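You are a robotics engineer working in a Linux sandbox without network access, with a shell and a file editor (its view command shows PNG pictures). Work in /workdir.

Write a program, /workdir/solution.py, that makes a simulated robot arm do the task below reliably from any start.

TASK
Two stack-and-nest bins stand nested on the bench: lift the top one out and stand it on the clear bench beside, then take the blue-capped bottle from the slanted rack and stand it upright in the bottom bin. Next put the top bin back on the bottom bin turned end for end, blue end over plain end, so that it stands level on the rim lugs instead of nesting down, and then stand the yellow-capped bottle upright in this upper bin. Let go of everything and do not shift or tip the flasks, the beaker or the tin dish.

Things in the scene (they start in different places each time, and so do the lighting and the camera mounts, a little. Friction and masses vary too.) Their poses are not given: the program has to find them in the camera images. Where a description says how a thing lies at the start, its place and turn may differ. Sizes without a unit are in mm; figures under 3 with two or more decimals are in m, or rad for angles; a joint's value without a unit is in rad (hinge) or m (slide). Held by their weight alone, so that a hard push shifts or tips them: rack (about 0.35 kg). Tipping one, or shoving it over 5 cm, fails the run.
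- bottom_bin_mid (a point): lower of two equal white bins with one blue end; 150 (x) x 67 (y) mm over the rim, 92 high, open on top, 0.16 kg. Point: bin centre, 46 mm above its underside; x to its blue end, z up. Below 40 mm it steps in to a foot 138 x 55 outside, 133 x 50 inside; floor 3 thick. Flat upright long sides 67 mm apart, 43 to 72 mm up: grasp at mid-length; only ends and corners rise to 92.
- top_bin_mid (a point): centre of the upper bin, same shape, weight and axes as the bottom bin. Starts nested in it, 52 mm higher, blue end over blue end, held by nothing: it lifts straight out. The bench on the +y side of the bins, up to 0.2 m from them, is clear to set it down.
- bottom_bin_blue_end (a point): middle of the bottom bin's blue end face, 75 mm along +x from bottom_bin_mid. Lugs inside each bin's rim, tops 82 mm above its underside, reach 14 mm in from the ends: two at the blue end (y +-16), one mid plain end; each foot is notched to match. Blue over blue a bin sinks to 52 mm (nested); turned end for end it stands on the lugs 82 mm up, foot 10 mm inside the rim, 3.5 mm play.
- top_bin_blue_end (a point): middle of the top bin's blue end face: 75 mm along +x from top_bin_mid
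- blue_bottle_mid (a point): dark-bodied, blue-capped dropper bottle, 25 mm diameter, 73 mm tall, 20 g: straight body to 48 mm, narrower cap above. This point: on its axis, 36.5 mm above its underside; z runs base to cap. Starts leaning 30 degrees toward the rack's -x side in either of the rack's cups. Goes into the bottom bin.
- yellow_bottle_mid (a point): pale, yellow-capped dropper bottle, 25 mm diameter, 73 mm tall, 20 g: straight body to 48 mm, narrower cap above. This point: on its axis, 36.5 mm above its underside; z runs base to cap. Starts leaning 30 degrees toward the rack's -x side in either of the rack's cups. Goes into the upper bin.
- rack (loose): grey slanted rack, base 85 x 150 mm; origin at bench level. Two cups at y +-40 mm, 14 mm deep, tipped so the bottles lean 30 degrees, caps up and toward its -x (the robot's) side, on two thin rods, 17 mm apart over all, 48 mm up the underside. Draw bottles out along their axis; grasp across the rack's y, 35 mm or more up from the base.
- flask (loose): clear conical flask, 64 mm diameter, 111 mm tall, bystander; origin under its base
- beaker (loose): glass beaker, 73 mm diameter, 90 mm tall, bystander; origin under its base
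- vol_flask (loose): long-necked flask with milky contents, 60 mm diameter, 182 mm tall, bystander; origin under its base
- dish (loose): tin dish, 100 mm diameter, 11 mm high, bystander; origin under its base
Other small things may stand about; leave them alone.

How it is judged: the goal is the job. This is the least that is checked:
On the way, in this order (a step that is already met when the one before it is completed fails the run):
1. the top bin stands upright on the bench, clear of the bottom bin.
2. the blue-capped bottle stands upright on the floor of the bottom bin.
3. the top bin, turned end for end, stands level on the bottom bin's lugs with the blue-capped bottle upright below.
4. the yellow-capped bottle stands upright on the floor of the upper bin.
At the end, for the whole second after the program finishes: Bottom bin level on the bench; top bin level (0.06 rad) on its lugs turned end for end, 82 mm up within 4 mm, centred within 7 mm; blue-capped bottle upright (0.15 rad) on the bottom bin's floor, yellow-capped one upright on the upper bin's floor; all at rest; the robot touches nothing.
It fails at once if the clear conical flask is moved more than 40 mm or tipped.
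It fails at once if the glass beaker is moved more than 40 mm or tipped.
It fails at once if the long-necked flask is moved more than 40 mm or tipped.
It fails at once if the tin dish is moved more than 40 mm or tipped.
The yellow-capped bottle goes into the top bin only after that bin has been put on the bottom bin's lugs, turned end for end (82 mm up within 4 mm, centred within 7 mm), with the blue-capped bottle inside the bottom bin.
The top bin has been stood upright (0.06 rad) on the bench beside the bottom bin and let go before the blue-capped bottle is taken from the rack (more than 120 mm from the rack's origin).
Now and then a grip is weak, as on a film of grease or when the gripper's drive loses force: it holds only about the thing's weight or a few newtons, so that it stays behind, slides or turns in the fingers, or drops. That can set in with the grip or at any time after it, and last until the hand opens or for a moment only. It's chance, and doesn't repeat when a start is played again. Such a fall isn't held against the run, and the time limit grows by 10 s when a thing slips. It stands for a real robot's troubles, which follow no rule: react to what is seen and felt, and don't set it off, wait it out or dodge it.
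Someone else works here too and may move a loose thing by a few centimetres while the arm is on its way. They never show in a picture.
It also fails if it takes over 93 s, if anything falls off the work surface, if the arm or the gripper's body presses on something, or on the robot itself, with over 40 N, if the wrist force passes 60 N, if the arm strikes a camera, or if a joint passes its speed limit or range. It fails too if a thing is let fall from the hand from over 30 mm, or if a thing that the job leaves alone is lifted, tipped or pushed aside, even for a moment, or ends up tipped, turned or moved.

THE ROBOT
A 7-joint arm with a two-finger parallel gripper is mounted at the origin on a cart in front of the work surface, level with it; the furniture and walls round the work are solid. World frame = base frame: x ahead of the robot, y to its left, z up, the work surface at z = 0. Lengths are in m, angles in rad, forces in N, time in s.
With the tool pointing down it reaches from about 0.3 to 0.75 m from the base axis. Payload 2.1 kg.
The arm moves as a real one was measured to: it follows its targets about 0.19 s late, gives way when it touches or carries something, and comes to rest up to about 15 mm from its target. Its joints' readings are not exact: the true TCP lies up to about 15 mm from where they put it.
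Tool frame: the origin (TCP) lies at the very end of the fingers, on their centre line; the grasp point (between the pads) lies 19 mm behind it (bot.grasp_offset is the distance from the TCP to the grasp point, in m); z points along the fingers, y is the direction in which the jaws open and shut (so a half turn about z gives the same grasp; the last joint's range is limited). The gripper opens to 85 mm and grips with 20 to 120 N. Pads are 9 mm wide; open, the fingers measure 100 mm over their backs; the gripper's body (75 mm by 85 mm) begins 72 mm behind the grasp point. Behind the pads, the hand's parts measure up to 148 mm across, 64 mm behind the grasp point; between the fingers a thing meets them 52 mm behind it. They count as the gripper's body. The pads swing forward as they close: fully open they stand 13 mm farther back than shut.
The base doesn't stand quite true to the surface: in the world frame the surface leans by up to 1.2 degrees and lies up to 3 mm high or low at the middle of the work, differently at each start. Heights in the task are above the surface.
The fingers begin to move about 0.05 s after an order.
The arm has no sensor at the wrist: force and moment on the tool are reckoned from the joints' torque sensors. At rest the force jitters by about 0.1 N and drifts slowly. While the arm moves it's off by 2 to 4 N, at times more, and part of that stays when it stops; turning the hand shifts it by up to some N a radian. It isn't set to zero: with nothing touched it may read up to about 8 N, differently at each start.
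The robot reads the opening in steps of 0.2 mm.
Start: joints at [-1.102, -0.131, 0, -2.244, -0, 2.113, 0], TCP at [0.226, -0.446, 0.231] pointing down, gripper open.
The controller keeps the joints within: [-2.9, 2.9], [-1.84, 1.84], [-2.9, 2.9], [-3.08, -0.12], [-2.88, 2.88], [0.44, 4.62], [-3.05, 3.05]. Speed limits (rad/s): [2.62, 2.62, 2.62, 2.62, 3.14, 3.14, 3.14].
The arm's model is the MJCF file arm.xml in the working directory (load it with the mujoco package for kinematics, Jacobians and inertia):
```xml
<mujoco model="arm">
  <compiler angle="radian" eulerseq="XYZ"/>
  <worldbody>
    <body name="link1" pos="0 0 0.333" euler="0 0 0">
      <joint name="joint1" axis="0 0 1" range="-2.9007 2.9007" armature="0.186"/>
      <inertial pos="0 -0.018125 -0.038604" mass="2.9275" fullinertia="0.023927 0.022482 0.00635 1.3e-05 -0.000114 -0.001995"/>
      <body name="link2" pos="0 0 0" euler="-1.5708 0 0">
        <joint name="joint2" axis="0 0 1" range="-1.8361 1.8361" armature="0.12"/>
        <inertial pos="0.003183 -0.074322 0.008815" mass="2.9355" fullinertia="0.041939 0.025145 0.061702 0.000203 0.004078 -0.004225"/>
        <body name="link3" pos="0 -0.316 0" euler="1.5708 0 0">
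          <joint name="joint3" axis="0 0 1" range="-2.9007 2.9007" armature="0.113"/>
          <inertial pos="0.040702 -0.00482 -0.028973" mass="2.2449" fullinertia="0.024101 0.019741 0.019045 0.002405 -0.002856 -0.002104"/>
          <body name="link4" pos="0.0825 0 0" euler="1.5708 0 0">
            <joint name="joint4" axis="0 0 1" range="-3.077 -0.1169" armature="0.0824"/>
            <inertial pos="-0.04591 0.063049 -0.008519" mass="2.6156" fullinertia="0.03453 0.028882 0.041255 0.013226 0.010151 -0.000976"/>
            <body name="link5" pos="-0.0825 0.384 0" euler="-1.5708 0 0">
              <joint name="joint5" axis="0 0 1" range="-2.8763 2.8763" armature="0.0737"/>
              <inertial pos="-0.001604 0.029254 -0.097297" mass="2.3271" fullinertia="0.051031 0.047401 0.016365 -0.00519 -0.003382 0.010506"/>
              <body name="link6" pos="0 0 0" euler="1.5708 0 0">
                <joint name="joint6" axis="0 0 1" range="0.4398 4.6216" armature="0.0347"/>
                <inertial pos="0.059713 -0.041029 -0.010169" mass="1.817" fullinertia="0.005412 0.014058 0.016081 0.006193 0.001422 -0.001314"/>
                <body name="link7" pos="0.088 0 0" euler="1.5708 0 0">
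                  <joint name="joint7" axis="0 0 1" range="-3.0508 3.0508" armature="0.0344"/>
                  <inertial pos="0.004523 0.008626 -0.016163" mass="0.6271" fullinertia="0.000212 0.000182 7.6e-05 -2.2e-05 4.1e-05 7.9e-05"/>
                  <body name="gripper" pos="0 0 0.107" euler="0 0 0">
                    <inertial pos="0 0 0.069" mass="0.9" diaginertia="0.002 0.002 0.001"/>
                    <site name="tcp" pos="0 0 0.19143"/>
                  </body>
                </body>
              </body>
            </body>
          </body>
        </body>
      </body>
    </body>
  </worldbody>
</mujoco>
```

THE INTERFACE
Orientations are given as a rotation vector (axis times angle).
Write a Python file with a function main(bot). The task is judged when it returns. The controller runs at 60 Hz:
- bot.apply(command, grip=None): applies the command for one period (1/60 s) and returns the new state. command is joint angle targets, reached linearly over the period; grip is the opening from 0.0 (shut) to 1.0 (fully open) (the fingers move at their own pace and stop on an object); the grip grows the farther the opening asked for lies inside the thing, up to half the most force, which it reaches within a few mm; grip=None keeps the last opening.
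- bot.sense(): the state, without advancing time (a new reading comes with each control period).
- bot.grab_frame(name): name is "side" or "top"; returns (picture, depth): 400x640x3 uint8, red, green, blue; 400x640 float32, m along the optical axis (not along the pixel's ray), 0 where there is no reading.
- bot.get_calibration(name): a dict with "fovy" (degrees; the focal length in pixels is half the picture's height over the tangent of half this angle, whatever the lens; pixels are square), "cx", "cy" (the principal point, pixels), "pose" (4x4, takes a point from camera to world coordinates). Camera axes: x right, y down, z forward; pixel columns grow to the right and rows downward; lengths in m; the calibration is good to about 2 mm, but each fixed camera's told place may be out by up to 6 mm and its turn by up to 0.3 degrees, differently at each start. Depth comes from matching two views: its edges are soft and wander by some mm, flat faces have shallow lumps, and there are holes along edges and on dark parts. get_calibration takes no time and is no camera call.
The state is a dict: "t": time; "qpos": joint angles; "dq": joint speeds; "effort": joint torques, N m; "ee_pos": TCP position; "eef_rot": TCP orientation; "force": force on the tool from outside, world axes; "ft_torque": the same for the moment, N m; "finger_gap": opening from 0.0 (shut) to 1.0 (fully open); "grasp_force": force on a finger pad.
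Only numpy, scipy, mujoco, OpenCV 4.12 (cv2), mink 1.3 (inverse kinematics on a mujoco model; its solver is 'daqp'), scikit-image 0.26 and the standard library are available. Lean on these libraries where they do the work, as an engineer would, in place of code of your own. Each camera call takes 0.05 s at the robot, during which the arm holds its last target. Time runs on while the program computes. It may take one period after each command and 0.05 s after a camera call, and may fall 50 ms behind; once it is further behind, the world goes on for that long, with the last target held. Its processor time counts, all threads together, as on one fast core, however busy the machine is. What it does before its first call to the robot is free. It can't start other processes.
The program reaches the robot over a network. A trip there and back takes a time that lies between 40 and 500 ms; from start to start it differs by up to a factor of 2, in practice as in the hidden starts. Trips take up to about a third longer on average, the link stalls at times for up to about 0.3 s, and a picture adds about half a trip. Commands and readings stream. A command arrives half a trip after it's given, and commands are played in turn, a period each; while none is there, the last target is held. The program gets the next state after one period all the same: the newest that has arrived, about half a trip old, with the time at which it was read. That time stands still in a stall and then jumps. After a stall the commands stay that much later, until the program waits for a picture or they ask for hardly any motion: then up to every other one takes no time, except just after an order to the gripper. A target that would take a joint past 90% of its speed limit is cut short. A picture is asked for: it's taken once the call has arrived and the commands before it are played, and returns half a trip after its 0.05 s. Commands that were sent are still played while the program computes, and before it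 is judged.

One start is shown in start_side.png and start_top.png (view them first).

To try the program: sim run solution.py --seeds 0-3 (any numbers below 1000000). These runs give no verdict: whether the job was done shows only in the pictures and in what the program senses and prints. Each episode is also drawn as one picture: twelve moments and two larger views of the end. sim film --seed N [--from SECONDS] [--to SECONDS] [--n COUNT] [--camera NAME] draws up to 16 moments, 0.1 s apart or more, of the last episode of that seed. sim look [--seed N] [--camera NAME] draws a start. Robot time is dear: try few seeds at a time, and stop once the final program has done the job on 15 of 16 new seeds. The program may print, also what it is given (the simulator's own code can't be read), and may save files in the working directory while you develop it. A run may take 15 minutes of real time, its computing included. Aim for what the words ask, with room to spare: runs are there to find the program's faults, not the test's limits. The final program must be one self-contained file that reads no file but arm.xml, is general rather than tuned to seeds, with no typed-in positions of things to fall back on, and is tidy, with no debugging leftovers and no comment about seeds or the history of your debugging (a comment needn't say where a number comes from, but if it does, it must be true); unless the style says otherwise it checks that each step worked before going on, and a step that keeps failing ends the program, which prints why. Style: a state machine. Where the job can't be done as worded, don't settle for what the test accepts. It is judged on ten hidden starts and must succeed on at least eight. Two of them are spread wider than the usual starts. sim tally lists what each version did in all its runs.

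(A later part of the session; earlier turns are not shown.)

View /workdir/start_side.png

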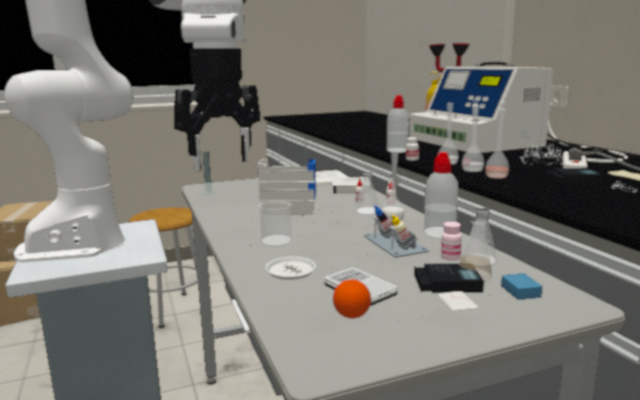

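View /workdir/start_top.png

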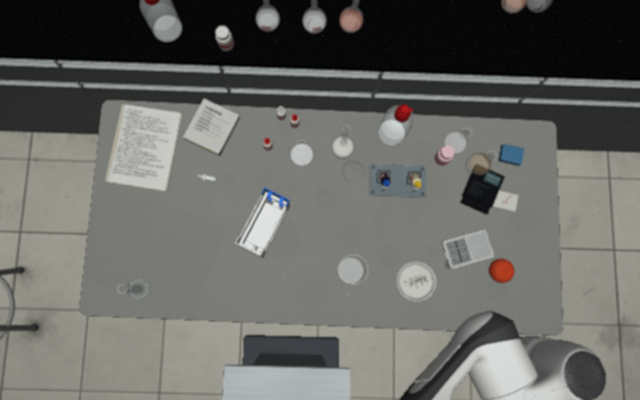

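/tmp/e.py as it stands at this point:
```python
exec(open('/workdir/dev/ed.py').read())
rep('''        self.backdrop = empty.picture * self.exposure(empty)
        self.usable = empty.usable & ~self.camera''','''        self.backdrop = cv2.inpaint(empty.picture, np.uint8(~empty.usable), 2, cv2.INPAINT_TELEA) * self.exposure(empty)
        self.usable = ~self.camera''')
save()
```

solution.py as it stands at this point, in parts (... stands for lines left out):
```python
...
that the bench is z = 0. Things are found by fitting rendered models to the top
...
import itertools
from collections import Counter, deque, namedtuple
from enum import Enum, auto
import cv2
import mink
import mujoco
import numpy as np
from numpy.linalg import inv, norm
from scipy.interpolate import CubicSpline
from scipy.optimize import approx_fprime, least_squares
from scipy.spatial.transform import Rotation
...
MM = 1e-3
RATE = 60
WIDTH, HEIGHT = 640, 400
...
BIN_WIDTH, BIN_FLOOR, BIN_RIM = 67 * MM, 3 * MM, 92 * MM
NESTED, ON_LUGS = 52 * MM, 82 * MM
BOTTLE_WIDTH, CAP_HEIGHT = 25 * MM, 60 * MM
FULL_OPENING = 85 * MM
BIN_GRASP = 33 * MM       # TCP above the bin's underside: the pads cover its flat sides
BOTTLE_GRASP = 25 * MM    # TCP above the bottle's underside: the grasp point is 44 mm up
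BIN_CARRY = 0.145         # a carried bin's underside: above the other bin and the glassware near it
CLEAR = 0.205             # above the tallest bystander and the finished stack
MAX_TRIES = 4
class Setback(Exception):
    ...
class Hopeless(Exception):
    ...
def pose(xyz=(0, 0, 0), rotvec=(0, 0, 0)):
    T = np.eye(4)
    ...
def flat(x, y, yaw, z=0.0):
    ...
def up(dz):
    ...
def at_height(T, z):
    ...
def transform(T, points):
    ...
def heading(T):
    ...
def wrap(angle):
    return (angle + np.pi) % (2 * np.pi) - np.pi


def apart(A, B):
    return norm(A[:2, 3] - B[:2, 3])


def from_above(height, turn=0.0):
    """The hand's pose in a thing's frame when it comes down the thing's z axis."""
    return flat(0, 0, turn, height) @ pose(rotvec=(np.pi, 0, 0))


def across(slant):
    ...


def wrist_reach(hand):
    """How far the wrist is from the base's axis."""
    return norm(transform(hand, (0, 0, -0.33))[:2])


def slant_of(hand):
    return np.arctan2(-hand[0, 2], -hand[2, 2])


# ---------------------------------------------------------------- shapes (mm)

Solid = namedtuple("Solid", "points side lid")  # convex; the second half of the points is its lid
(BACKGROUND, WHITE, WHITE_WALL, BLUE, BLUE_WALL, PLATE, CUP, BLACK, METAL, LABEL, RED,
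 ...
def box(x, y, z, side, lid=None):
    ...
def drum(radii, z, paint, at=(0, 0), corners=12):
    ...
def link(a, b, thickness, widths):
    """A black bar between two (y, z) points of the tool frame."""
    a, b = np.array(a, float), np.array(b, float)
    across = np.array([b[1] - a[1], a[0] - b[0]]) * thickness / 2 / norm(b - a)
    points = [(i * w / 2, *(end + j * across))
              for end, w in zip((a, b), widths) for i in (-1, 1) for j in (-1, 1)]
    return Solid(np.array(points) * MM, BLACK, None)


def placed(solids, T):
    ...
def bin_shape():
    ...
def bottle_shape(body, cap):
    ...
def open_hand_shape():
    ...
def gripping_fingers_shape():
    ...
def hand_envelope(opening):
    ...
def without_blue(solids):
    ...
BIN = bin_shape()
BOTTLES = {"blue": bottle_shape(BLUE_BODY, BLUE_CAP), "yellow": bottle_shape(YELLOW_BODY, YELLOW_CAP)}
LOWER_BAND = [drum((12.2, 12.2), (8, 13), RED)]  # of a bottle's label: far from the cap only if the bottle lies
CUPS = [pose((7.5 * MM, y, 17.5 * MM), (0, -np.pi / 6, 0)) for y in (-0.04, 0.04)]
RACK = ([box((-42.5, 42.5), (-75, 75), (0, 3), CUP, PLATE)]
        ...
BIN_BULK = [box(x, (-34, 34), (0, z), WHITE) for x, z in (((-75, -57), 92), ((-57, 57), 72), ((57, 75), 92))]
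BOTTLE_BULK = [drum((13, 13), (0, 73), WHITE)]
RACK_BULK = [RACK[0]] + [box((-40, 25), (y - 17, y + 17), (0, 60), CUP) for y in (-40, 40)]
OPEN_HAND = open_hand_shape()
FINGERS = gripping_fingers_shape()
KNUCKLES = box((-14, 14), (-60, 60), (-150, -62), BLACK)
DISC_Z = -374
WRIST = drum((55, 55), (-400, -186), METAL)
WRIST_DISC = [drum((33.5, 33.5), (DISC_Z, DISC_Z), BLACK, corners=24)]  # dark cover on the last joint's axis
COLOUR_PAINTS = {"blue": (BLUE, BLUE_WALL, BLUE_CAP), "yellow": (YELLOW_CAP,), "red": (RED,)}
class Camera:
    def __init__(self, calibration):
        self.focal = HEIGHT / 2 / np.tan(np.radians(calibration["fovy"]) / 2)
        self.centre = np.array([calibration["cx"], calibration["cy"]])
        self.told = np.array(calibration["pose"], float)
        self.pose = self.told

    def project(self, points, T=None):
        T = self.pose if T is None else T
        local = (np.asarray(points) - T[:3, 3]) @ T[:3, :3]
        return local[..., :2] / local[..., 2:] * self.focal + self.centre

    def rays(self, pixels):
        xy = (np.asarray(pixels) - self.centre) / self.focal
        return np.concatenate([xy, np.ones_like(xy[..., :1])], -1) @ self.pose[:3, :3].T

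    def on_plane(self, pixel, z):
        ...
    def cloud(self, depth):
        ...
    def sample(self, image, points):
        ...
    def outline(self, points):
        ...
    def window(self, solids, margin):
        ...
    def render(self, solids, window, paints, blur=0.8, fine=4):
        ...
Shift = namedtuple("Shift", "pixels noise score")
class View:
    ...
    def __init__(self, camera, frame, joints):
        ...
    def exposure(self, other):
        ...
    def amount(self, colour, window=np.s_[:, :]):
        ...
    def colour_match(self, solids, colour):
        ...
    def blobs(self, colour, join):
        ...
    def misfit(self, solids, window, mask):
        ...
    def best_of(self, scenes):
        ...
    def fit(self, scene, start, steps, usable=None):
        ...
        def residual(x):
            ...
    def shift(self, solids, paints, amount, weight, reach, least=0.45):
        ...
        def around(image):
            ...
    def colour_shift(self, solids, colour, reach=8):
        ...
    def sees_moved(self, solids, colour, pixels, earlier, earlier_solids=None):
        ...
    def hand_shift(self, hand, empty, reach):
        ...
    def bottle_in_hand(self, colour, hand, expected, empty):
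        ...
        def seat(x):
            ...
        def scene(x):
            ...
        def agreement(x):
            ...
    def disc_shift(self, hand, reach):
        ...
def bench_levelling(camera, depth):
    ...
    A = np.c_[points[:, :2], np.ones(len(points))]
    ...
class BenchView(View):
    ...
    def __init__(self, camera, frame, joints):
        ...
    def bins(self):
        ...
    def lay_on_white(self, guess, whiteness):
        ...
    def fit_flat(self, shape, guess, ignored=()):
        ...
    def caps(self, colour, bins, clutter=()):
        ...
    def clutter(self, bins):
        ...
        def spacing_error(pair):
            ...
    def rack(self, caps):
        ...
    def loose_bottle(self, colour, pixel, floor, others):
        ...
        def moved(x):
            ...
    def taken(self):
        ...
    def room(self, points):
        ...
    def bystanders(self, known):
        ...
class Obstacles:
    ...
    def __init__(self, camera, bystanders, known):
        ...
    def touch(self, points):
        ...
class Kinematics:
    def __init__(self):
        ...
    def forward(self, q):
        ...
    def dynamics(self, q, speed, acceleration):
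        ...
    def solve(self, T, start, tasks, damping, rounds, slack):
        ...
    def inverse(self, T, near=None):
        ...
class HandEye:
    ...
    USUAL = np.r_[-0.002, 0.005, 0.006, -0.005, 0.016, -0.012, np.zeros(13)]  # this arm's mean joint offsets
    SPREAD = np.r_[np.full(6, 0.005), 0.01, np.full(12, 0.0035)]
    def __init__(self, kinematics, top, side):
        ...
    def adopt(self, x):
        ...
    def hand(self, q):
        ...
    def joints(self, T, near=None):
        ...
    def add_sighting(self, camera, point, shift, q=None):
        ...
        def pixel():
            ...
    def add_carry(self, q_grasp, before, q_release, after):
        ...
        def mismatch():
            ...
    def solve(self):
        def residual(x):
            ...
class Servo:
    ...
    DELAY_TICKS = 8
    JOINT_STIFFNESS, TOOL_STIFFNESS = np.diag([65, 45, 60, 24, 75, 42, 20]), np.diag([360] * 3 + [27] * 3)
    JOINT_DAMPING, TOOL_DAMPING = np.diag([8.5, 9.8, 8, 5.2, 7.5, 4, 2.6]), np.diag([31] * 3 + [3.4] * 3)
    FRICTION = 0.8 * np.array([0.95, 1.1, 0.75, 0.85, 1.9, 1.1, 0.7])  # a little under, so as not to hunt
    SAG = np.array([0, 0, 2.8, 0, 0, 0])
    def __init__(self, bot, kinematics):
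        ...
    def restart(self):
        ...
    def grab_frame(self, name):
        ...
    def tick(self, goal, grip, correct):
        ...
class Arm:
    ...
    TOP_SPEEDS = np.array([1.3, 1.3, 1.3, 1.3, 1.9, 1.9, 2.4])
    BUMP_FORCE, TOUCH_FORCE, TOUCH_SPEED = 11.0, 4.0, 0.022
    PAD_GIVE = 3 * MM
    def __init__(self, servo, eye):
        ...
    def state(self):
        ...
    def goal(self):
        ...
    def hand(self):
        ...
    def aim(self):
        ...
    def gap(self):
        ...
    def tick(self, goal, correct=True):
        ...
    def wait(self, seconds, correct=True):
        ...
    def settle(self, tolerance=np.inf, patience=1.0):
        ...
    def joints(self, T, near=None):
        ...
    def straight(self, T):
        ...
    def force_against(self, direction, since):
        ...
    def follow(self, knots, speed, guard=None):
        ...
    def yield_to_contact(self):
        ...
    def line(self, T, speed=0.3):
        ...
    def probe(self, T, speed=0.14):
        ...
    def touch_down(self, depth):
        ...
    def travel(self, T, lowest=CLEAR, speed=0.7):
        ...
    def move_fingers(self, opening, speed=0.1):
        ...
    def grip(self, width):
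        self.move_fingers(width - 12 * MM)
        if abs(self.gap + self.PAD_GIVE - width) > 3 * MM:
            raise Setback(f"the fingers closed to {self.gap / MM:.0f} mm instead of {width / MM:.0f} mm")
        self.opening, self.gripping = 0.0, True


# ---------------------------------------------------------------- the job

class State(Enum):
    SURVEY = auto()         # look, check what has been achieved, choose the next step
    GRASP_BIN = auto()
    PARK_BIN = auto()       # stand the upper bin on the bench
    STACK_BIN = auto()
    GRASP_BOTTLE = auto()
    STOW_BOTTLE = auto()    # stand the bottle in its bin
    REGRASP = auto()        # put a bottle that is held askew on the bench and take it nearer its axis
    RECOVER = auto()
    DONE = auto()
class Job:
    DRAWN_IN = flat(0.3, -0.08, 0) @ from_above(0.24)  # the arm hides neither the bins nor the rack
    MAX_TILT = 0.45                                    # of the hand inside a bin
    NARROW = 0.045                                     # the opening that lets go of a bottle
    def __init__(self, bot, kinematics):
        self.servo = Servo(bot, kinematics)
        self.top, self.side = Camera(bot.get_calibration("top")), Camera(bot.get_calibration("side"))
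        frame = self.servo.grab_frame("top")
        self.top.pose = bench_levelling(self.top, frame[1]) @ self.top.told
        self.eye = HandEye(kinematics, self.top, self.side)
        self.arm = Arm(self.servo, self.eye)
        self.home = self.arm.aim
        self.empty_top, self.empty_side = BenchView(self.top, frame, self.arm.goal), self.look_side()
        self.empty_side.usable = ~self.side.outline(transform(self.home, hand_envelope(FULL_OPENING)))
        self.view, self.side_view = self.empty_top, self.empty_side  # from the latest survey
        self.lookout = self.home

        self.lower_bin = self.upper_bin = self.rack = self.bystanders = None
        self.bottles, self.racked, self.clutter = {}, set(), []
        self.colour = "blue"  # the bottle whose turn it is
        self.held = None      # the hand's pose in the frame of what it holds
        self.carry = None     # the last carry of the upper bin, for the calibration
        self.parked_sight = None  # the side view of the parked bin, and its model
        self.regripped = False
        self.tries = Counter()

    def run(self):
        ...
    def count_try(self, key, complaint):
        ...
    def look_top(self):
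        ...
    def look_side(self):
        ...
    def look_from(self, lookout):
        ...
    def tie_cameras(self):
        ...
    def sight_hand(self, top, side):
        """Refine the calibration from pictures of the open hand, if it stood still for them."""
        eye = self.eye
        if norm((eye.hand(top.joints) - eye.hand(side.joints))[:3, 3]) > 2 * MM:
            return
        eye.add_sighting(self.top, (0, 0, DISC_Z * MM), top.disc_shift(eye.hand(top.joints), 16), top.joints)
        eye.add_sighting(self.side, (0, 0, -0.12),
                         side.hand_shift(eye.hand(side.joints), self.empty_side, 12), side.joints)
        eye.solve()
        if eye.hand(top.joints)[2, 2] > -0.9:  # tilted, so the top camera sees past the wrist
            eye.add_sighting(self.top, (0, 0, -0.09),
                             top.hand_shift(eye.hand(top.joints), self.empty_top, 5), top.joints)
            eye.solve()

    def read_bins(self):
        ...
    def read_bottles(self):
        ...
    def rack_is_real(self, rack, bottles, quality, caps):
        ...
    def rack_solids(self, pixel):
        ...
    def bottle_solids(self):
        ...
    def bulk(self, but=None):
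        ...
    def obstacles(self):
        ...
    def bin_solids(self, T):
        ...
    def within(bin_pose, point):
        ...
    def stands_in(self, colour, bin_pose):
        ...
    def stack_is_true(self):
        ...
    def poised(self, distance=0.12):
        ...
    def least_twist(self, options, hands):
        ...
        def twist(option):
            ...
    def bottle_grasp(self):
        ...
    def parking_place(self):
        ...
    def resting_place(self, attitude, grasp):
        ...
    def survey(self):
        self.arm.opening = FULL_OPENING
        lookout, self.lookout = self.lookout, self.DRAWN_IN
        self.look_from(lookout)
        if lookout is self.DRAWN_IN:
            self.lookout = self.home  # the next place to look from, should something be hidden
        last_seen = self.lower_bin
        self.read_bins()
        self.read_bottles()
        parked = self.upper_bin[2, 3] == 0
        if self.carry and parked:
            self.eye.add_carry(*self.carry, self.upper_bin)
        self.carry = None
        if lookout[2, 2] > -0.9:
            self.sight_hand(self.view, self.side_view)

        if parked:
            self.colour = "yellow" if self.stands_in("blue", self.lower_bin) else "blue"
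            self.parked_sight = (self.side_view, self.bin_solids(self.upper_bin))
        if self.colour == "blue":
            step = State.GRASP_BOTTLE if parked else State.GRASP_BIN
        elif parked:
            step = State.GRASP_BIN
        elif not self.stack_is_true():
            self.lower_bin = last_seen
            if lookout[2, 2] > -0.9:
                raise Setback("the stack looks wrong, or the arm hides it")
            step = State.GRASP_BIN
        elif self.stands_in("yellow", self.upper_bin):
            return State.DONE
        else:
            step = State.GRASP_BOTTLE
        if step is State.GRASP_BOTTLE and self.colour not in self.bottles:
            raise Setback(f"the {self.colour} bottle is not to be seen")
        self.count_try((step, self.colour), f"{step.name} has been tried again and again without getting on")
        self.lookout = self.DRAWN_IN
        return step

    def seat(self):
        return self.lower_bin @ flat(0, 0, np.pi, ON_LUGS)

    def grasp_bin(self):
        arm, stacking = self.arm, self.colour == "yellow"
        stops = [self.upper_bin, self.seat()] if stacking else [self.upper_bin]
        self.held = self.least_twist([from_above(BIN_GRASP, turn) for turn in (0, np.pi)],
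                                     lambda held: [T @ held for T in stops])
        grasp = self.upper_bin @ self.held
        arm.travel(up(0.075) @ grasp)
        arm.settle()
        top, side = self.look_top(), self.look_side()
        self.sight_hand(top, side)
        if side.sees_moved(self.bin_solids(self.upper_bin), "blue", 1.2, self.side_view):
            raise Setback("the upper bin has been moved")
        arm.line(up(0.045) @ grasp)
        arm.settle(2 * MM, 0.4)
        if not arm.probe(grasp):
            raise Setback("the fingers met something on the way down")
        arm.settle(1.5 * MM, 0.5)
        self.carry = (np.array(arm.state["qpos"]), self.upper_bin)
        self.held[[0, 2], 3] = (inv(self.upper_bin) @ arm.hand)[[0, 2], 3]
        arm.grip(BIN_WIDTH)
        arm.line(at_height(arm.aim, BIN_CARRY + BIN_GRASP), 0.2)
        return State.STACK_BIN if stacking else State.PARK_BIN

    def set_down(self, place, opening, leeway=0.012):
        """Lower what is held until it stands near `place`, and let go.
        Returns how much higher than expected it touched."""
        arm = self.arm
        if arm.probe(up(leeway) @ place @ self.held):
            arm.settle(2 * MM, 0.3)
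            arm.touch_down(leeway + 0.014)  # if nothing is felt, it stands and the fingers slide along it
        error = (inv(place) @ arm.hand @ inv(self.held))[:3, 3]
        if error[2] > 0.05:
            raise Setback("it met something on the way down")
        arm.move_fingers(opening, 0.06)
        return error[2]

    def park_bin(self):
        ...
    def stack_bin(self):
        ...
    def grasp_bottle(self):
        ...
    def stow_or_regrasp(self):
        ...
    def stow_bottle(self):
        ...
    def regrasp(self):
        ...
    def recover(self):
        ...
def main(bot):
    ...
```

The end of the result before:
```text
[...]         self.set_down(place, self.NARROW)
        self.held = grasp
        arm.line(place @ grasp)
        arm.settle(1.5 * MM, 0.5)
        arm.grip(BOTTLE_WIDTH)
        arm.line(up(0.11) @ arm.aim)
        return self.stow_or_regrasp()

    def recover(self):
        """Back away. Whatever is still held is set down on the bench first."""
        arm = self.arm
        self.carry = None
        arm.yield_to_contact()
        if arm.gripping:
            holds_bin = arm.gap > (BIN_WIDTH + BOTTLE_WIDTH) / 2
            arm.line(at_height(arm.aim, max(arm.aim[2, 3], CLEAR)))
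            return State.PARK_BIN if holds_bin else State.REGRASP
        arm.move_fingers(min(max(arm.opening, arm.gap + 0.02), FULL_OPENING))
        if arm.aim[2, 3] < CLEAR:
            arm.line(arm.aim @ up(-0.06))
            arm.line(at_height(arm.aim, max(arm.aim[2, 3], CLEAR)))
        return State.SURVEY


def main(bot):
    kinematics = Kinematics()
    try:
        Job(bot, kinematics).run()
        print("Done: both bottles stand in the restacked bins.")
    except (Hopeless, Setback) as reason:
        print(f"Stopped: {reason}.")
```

```bash
cd /workdir && cat > /tmp/e.py <<'EOF'
exec(open('/workdir/dev/ed.py').read())
rep("    across = np.array([b[1] - a[1], a[0] - b[0]])","    half = np.array([b[1] - a[1], a[0] - b[0]])")
rep("*(end + j * across))","*(end + j * half))")
rep('''    def project(self, points, T=None):
        T = self.pose if T is None else T
        local = (np.asarray(points) - T[:3, 3]) @ T[:3, :3]
''','''    def project(self, points):
        local = (np.asarray(points) - self.pose[:3, 3]) @ self.pose[:3, :3]
''')
rep('''def slant_of(hand):
''','''def slant_of(hand):
    """The angle from a bottle's axis to the hand that holds it, about the jaws' axis."""
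''')
rep("def set_down(self, place, opening, leeway=0.012):","def set_down(self, place, opening):")
rep("arm.probe(up(leeway) @ place @ self.held)","arm.probe(up(0.012) @ place @ self.held)")
rep("arm.touch_down(leeway + 0.014)  #","arm.touch_down(0.026)  #")
rep('''        self.colour = "blue"  # the bottle whose turn it is
        self.held = None      # the hand's pose in the frame of what it holds
        self.carry = None     # the last carry of the upper bin, for the calibration
''','''        self.colour = "blue"      # the bottle whose turn it is
        self.held = None          # the hand's pose in the frame of what it holds
        self.carry = None         # the last carry of the upper bin, for the calibration
''')
rep('''        self.regripped = False
''','''        self.regripped = False    # whether the bin has been put down again because it looked shifted
''')
rep('''        self.lookout = self.home

''','''        self.lookout = self.home                                     # for the next survey

''')
rep('''# ---------------------------------------------------------------- the job
''','''# ---------------------------------------------------------------- the job
''')
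rep('''def from_above(height, turn=0.0):''','''def is_slanted(hand):
    return hand[2, 2] > -0.9


def from_above(height, turn=0.0):''')
rep("if eye.hand(top.joints)[2, 2] > -0.9:  # tilted, so the top camera sees past the wrist","if is_slanted(eye.hand(top.joints)):  # so the top camera sees past the wrist")
rep("if lookout[2, 2] > -0.9:","if is_slanted(lookout):")
rep('''            self.lower_bin = last_seen
''','''            self.lower_bin = last_seen  # a crooked upper bin does not tell where the lower one is
''')
rep('''    def seat(self):
''','''    def seat(self):
        """The upper bin's pose on the lugs."""
''')
rep('''        self.held = self.least_twist([from_above(BIN_GRASP''','''        self.held = self.least_twist([from_above(BIN_GRASP''')
save()
EOF
python /tmp/e.py; grep -n "project(.*, .*T)" solution.py; python -m pyflakes solution.py; awk 'length>120{print FILENAME": "FNR}' solution.py; grep -n -i -e debug -e seed -e "print(" solution.py; sed -n '/^class View/,/^class Kinematics/p' solution.py; sim run solution.py --seeds 100-103 > out.txt 2>&1; cat out.txt
```

```text
950:            print(f"{self.arm.state['t']:5.1f} s  {state.name}")
954:                print(f"{self.arm.state['t']:5.1f} s  setback: {setback}")
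1367:        print("Done: both bottles stand in the restacked bins.")
1369:        print(f"Stopped: {reason}.")
class View:
    """One picture, and the ways of comparing shapes with it."""

    def __init__(self, camera, frame, joints):
        self.camera, self.joints = camera, np.array(joints)
        self.picture, self.depth = frame
        self.grey = cv2.cvtColor(self.picture, cv2.COLOR_RGB2GRAY).astype(np.float32)
        self.usable = np.ones(self.grey.shape, bool)
        self.backdrop = None

    def exposure(self, other):
        """How much brighter this picture is than another from the same camera."""
        return np.median(self.grey[::8, ::8] / (other.grey[::8, ::8] + 1))

    def amount(self, colour, window=np.s_[:, :]):
        """How strongly blue, yellow or red each pixel is, from 0 to 1."""
        r, g, b = cv2.split(self.picture[window].astype(np.float32))
        if colour == "blue":
            return np.clip((b - r - 10) / 65, 0, 1)
        if colour == "yellow":
            return np.clip((g - b - 35) / 90, 0, 1)
        return np.clip((r - g - np.abs(g - b) - 5) / 35, 0, 1)

    def colour_match(self, solids, colour):
        """The number of pixels that have the colour where the solids have it, and the number there should be."""
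        window = self.camera.window(solids, 2)
        cover = self.camera.render(solids, window, COLOUR_PAINTS[colour]).sum(-1)
        return np.sum(cover * self.amount(colour, window)), np.sum(cover ** 2)

    def blobs(self, colour, join):
        """(centre, area) of the patches of a colour, largest first; gaps under `join` pixels are bridged."""
        r, g, b = cv2.split(self.picture.astype(np.float32))
        if colour == "blue":
            pure = (b - r > 45) & (b - g > 0.52 * (b - r))
        else:
            pure = (g - b > 65) & (np.abs(r - g) < 0.5 * (g - b))
        joined = cv2.dilate(pure.astype(np.uint8), cv2.getStructuringElement(cv2.MORPH_ELLIPSE, (join, join)))
        labels = cv2.connectedComponents(joined)[1][pure]
        pixels = np.argwhere(pure)[:, ::-1]
        return [(pixels[labels == label].mean(0), area)
                for label, area in Counter(labels).most_common() if area >= 8]

    def misfit(self, solids, window, mask):
        """Picture minus rendering, with every paint given the colour that suits it best."""
        paints = [BACKGROUND, *{p for s in solids for p in (s.side, s.lid) if p is not None}]
        cover = self.camera.render(solids, window, paints)[mask]
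        seen = self.picture[window][mask].astype(np.float32)
        if self.backdrop is not None:
            seen, cover = seen - cover[:, :1] * self.backdrop[window][mask], cover[:, 1:]
        colours = np.linalg.solve(cover.T @ cover + 1e-3 * np.eye(cover.shape[1]), cover.T @ seen)
        return (seen - cover @ colours).ravel()

    def best_of(self, scenes):
        """The index of the scene that looks most like the picture."""
        window = self.camera.window([s for scene in scenes for s in scene], 3)
        return int(np.argmin([np.abs(self.misfit(s, window, self.usable[window])).sum() for s in scenes]))

    def fit(self, scene, start, steps, usable=None):
        """The parameters at which scene(parameters) looks most like the picture,
        and the share of the picture's variance there that it explains."""
        start, steps = np.array(start, float), np.array(steps)
        window = self.camera.window(scene(start), 6)
        near = self.camera.render(scene(start), window, [BACKGROUND], blur=2.5)[..., 0] < 0.95
        mask = near & (self.usable if usable is None else usable)[window]
        if mask.sum() <= 0.4 * near.sum():
            return start, 0.0

        def residual(x):
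            return self.misfit(scene(start + x * steps), window, mask)

        best = least_squares(residual, np.zeros(len(start)), lambda x: approx_fprime(x, residual, 1.0),
                             loss="soft_l1", f_scale=15, x_scale=3.0, xtol=0.02, ftol=1e-3, max_nfev=10)
        return start + best.x * steps, 1 - np.mean(best.fun ** 2) / (self.picture[window][mask].var(0).mean() + 1)

    def shift(self, solids, paints, amount, weight, reach, least=0.45):
        """The pixel shift that lays the solids' paints over `amount`, or None if none does."""
        rows, cols = window = self.camera.window(solids, 4)
        cover = self.camera.render(solids, window, paints).sum(-1)

        def around(image):
            padded = np.pad(np.broadcast_to(image, amount.shape), reach).astype(np.float32)
            return padded[rows.start:rows.stop + 2 * reach, cols.start:cols.stop + 2 * reach]

        overlap = cv2.matchTemplate(around(amount * weight), cover, cv2.TM_CCORR)
        expected = cv2.matchTemplate(around(weight), cover ** 2, cv2.TM_CCORR)
        score = 2 * overlap - expected
        v, u = np.unravel_index(score.argmax(), score.shape)
        if not (0 < min(u, v) and max(u, v) < 2 * reach and overlap[v, u] > max(4, least * expected[v, u])):
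            return None
        before, after = score[[v, v - 1], [u - 1, u]], score[[v, v + 1], [u + 1, u]]
        sharpness = 2 * score[v, u] - before - after + 1e-6
        return Shift(np.array([u, v]) - reach + (after - before) / (2 * sharpness), 0.2 + 3 / sharpness,
                     score[v, u])

    def colour_shift(self, solids, colour, reach=8):
        return self.shift(solids, COLOUR_PAINTS[colour], self.amount(colour), 1.0, reach, least=0.3)

    def sees_moved(self, solids, colour, pixels, earlier, earlier_solids=None):
        """Whether a coloured part lies otherwise off its model than in an earlier view that showed it."""
        before, now = earlier.colour_shift(earlier_solids or solids, colour), self.colour_shift(solids, colour)
        return before is not None and (now is None or norm(now.pixels - before.pixels) > pixels)

    def hand_shift(self, hand, empty, reach):
        """Where the black, open hand is seen against the same view without it."""
        solids, behind = placed(OPEN_HAND, hand), empty.grey * self.exposure(empty)
        window = self.camera.window(solids, 0)
        covered = self.camera.render(solids, window, [BLACK])[..., 0] > 0.9
        black = np.quantile(self.grey[window][covered], 0.3) if covered.any() else 0
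        contrast = np.clip(behind - black, 1, None)
        hidden = cv2.dilate((self.grey > behind + 20).astype(np.uint8), np.ones((5, 5), np.uint8))
        hidden |= self.camera.outline(transform(hand, WRIST.points))
        return self.shift(solids, [BLACK], np.clip((behind - self.grey) / contrast, 0, 1),
                          np.clip(contrast / 100, 0, 1) ** 2 * (1 - hidden), reach)

    def bottle_in_hand(self, colour, hand, expected, empty):
        """The pose of the held bottle in the tool frame: it may have slid or turned between the pads."""
        self.backdrop = cv2.inpaint(empty.picture, np.uint8(~empty.usable), 2, cv2.INPAINT_TELEA) * self.exposure(empty)
        self.usable = ~self.camera.outline(transform(hand, KNUCKLES.points))
        pads = up(-0.019)

        def seat(x):
            return pads @ pose((x[0], 0, 0), (0, x[1], 0)) @ up(x[2]) @ inv(pads) @ expected

        def scene(x):
            return placed(FINGERS, hand) + placed(BOTTLES[colour], hand @ seat(x))

        def agreement(x):
            return sum(2 * seen - due for seen, due in (self.colour_match(scene(x), c) for c in (colour, "red")))

        options = itertools.product([0], np.linspace(-0.8, 0.8, 9), np.linspace(-4, 26, 7) * MM)
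        guess = max(options, key=agreement)
        x, quality = self.fit(scene, guess, (MM, 0.03, MM))
        return seat(x if quality > 0.3 else guess)

    def disc_shift(self, hand, reach):
        """Where the dark disc on top of the wrist is seen."""
        disc = placed(WRIST_DISC, hand)
        dark = np.median(self.grey[self.camera.window(disc, -8)])
        return self.shift(disc, [BLACK], np.clip((1.65 - self.grey / dark) / 0.6, 0, 1), 1.0, reach)


def bench_levelling(camera, depth):
    """The transform that takes the bench, as the camera sees it, to z = 0."""
    points = camera.cloud(depth)[::4, ::4].reshape(-1, 3)
    points = points[(np.abs(points[:, 2]) < 0.035) & (points[:, 0] > 0.25) & (np.abs(points[:, 1]) < 0.5)]
    A = np.c_[points[:, :2], np.ones(len(points))]
    a, b, c = least_squares(lambda k: A @ k - points[:, 2], np.zeros(3), lambda k: A,
                            loss="cauchy", f_scale=3 * MM).x
    return inv(pose((0, 0, c), (b, -a, 0)))


class BenchView(View):
    """The top camera's picture, and the finding of things in it."""

    def __init__(self, camera, frame, joints):
        super().__init__(camera, frame, joints)
        self.height = camera.cloud(self.depth)[..., 2]
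        self.bench_colour = np.median(self.picture[::4, ::4][np.abs(self.height[::4, ::4]) < 6 * MM], axis=0)
        self.usable = cv2.dilate((self.height > CLEAR).astype(np.uint8), np.ones((11, 11), np.uint8)) == 0

    def bins(self):
        """Rough poses of the upright bins that are open to view: a white floor next to a blue end."""
        bench = self.bench_colour.mean()
        whiteness = np.clip((self.grey - bench) / (min(1.6 * bench, 250) - bench), 0, 1)
        white = whiteness > 0.5
        floor = np.array(list(itertools.product(np.linspace(-0.125, -0.025, 11), (-0.016, 0, 0.016), [-0.05])))
        beside = np.array(list(itertools.product(np.linspace(-0.125, -0.025, 6), (-0.048, 0.048), [-0.05])))
        yaws = np.linspace(-np.pi, np.pi, 120, endpoint=False)
        turns = Rotation.from_euler("z", yaws[:, None]).as_matrix().transpose(0, 2, 1)
        found = []
        for pixel in (pixel for pixel, area in self.blobs("blue", 15) if area >= 30):
            end = self.camera.on_plane(pixel, 0.12)
            score = (self.camera.sample(white, end + floor @ turns).mean(1)
                     - self.camera.sample(white, end + beside @ turns).mean(1))
            if score.max() < 0.6:
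                continue
            yaw = np.angle(np.exp(1j * yaws[score > score.max() - 0.05]).sum())
            depths = self.camera.sample(self.height, transform(flat(*end[:2], yaw, end[2]), floor))
            if np.isnan(depths).all():
                continue
            z = min((0.0, NESTED, ON_LUGS), key=lambda level: abs(np.nanquantile(depths, 0.25) - BIN_FLOOR - level))
            T = flat(*self.camera.on_plane(pixel, z + 0.075)[:2], yaw, z) @ pose((-0.068, 0, 0))
            if all(apart(T, other) > 0.05 for other in found):
                found.append(self.lay_on_white(T, whiteness))
        return found

    def lay_on_white(self, guess, whiteness):
        """Slide and turn a bin until its level faces cover the white in the picture."""
        trials = [guess @ flat(0, 0, turn) for turn in np.linspace(-0.25, 0.25, 9)]
        shifts = [self.shift(placed(BIN, T), [WHITE], whiteness, self.usable, 9) for T in trials]
        T, shift = max(zip(trials, shifts), key=lambda trial: trial[1].score if trial[1] else -np.inf)
        if shift is None:
            return guess
        centre = self.camera.on_plane(self.camera.project(T[:3, 3]) + shift.pixels, T[2, 3])
        return flat(*centre[:2], heading(T), T[2, 3])

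    def fit_flat(self, shape, guess, ignored=()):
        """Refine the place and turn of a level thing, leaving out the surroundings of
        the ignored pixels. Returns its pose and the fit's quality."""
        usable = self.usable.astype(np.uint8)
        for u, v in ignored:
            cv2.circle(usable, (round(u), round(v)), 11, 0, -1)
        x = (*guess[:2, 3], heading(guess))
        for _ in range(2):
            x, quality = self.fit(lambda x: placed(shape, flat(*x, guess[2, 3])), x, (MM, MM, 0.015), usable > 0)
        return flat(*x, guess[2, 3]), quality

    def caps(self, colour, bins, clutter=()):
        """The pixels that may be a bottle's cap; the bins' blue ends and known clutter are passed over."""
        ends = [self.camera.project(transform(T, (0.066, y, 0.07)))
                for T in bins for y in (-0.025, 0, 0.025) if colour == "blue"]
        return [pixel for pixel, area in self.blobs(colour, 7)
                if 12 < area < 110 and 0.2 < norm(self.camera.on_plane(pixel, 0.05)[:2]) < 0.9
                and self.usable[int(pixel[1]), int(pixel[0])]
                and all(norm(pixel - end) > 9 for end in ends) and all(norm(pixel - other) > 3 for other in clutter)]

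    def clutter(self, bins):
        """The pixels that look like caps but are not the pair in the rack."""
        def spacing_error(pair):
            blue, yellow = (self.camera.on_plane(pixel, 0.07) for pixel in pair)
            return abs(norm(blue - yellow) - apart(*CUPS))

        blues, yellows = self.caps("blue", bins), self.caps("yellow", bins)
        pair = min(itertools.product(blues, yellows), key=spacing_error, default=blues + yellows)
        return [pixel for pixel in blues + yellows if not any(pixel is cap for cap in pair)]

    def rack(self, caps):
        """The rack's pose, its bottles' poses and the fit's quality, if all these caps could stand in it."""
        tips = [self.camera.on_plane(pixel, transform(CUPS[0], (0, 0, CAP_HEIGHT))[2]) for pixel in caps.values()]
        options = []
        for cups in itertools.permutations(CUPS, len(caps)):
            seats = [transform(cup, (0, 0, CAP_HEIGHT)) for cup in cups]
            shape = RACK + [s for colour, cup in zip(caps, cups) for s in placed(BOTTLES[colour], cup)]
            for yaw in np.linspace(-1.0, 1.0, 21):
                origins = tips - transform(flat(0, 0, yaw), seats)
                if np.ptp(origins, axis=0).max() < 9 * MM:
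                    options.append((flat(*origins.mean(0)[:2], yaw), shape, cups))
        if not options:
            return None
        guess, shape, cups = options[self.best_of([placed(shape, T) for T, shape, _ in options])]
        T, quality = self.fit_flat(shape, guess)
        return T, {colour: T @ cup for colour, cup in zip(caps, cups)}, quality

    def loose_bottle(self, colour, pixel, floor, others):
        """The pose of a bottle that stands or lies on a level floor."""
        cap = self.camera.on_plane(pixel, floor + BOTTLE_WIDTH / 2)
        lying = [flat(*cap[:2], yaw, cap[2]) @ pose((-CAP_HEIGHT, 0, 0), (0, np.pi / 2, 0))
                 for yaw in np.linspace(0, 2 * np.pi, 24, endpoint=False)]
        options = [flat(*self.camera.on_plane(pixel, floor + CAP_HEIGHT)[:2], 0, floor)]
        options += [T for T in lying if np.divide(*self.colour_match(placed(LOWER_BAND, T), "red")) > 0.1]
        guess = options[self.best_of([placed(BOTTLES[colour], T) + others for T in options])]
        centre = pose(transform(guess, (0, 0, 0.04)))

        def moved(x):
            return centre @ flat(*x) @ inv(centre) @ guess

        x, _ = self.fit(lambda x: placed(BOTTLES[colour], moved(x)) + others, (0, 0, 0), (MM, MM, 0.03))
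        return moved(x)

    def taken(self):
        """The mask of all that is not bench."""
        smooth = cv2.GaussianBlur(self.picture.astype(np.float32), (0, 0), 1.0)
        return (np.abs(smooth - self.bench_colour).max(-1) > 30) | (np.abs(self.height) > 0.02)

    def room(self, points):
        """The distance from each point on the bench to the nearest thing that is not bench."""
        pixels = cv2.distanceTransform((~self.taken()).astype(np.uint8), cv2.DIST_L2, 3)
        return self.camera.sample(pixels, points) * self.camera.pose[2, 3] / self.camera.focal

    def bystanders(self, known):
        """The mask of the things on the bench other than the known solids."""
        explained = np.any([self.camera.outline(s.points) for s in known], axis=0).astype(np.uint8)
        rest = self.taken() & self.usable & (cv2.dilate(explained, np.ones((11, 11), np.uint8)) == 0)
        return cv2.morphologyEx(rest.astype(np.uint8), cv2.MORPH_OPEN, np.ones((3, 3), np.uint8)) > 0


class Obstacles:
    """How high things stand on the bench. Glass hardly shows in the depth, so every bystander counts as tall."""

    def __init__(self, camera, bystanders, known):
        heights = [camera.outline(s.points * (1, 1, 0)) * s.points[:, 2].max() for s in known]
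        self.camera = camera
        self.heights = cv2.dilate(np.max([bystanders * CLEAR, *heights], axis=0), np.ones((3, 3)))

    def touch(self, points):
        heights = self.camera.sample(self.heights, points * (1, 1, 0))
        return bool(np.any((heights > 0) & (heights > points[:, 2])))


# ---------------------------------------------------------------- arm

class Kinematics:
seed 100: ran (58.74 s, 1.58 s of it while the program computed)
  peaks (forces smoothed over 0.04 s; joint_speed as a share of its limit): {'wrist_N': 6.12, 'joint_speed': 0.68}
  printed:
      0.2 s  SURVEY
      1.9 s  GRASP_BIN
      7.2 s  PARK_BIN
     13.7 s  SURVEY
     16.3 s  GRASP_BOTTLE
     21.2 s  STOW_BOTTLE
     27.8 s  SURVEY
     29.6 s  GRASP_BIN
     35.8 s  STACK_BIN
     41.4 s  SURVEY
     43.7 s  GRASP_BOTTLE
     48.4 s  STOW_BOTTLE
     55.3 s  SURVEY
    Done: both bottles stand in the restacked bins.
seed 101: ran (70.41 s, 1.9 s of it while the program computed)
  peaks (forces smoothed over 0.04 s; joint_speed as a share of its limit): {'wrist_N': 7.39, 'joint_speed': 0.7}
  printed:
      0.2 s  SURVEY
      2.0 s  GRASP_BIN
      7.2 s  PARK_BIN
     13.7 s  SURVEY
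     16.1 s  GRASP_BOTTLE
     20.6 s  STOW_BOTTLE
     25.5 s  STOW_BOTTLE
     32.2 s  SURVEY
     34.0 s  GRASP_BIN
     40.0 s  STACK_BIN
     44.9 s  SURVEY
     46.9 s  GRASP_BOTTLE
     50.8 s  setback: it slipped out of the fingers
     50.8 s  RECOVER
     52.9 s  SURVEY
     54.9 s  GRASP_BOTTLE
     60.7 s  STOW_BOTTLE
     67.0 s  SURVEY
    Done: both bottles stand in the restacked bins.
seed 102: ran (59.93 s, 1.69 s of it while the program computed)
  peaks (forces smoothed over 0.04 s; joint_speed as a share of its limit): {'wrist_N': 8.7, 'joint_speed': 0.68}
  printed:
      0.3 s  SURVEY
      2.1 s  GRASP_BIN
      7.7 s  PARK_BIN
     14.2 s  SURVEY
     16.7 s  GRASP_BOTTLE
     21.4 s  STOW_BOTTLE
     28.8 s  SURVEY
     30.8 s  GRASP_BIN
     37.2 s  STACK_BIN
     43.0 s  SURVEY
     45.3 s  GRASP_BOTTLE
     50.1 s  STOW_BOTTLE
     56.7 s  SURVEY
    Done: both bottles stand in the restacked bins.
seed 103: ran (63.84 s, 1.65 s of it while the program computed)
  peaks (forces smoothed over 0.04 s; joint_speed as a share of its limit): {'wrist_N': 9.05, 'joint_speed': 0.65}
  printed:
      0.3 s  SURVEY
      2.1 s  GRASP_BIN
      7.2 s  PARK_BIN
     14.7 s  SURVEY
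     19.0 s  GRASP_BOTTLE
     23.5 s  STOW_BOTTLE
     30.8 s  SURVEY
     33.1 s  GRASP_BIN
     39.1 s  STACK_BIN
     45.1 s  SURVEY
     47.3 s  GRASP_BOTTLE
     52.5 s  STOW_BOTTLE
     60.0 s  SURVEY
    Done: both bottles stand in the restacked bins.
seed 100 drawn, picture: /workdir/pics/film_45_100.png
seed 101 drawn, picture: /workdir/pics/film_45_101.png
seed 102 drawn, picture: /workdir/pics/film_45_102.png
seed 103 drawn, picture: /workdir/pics/film_45_103.png
4 run
```

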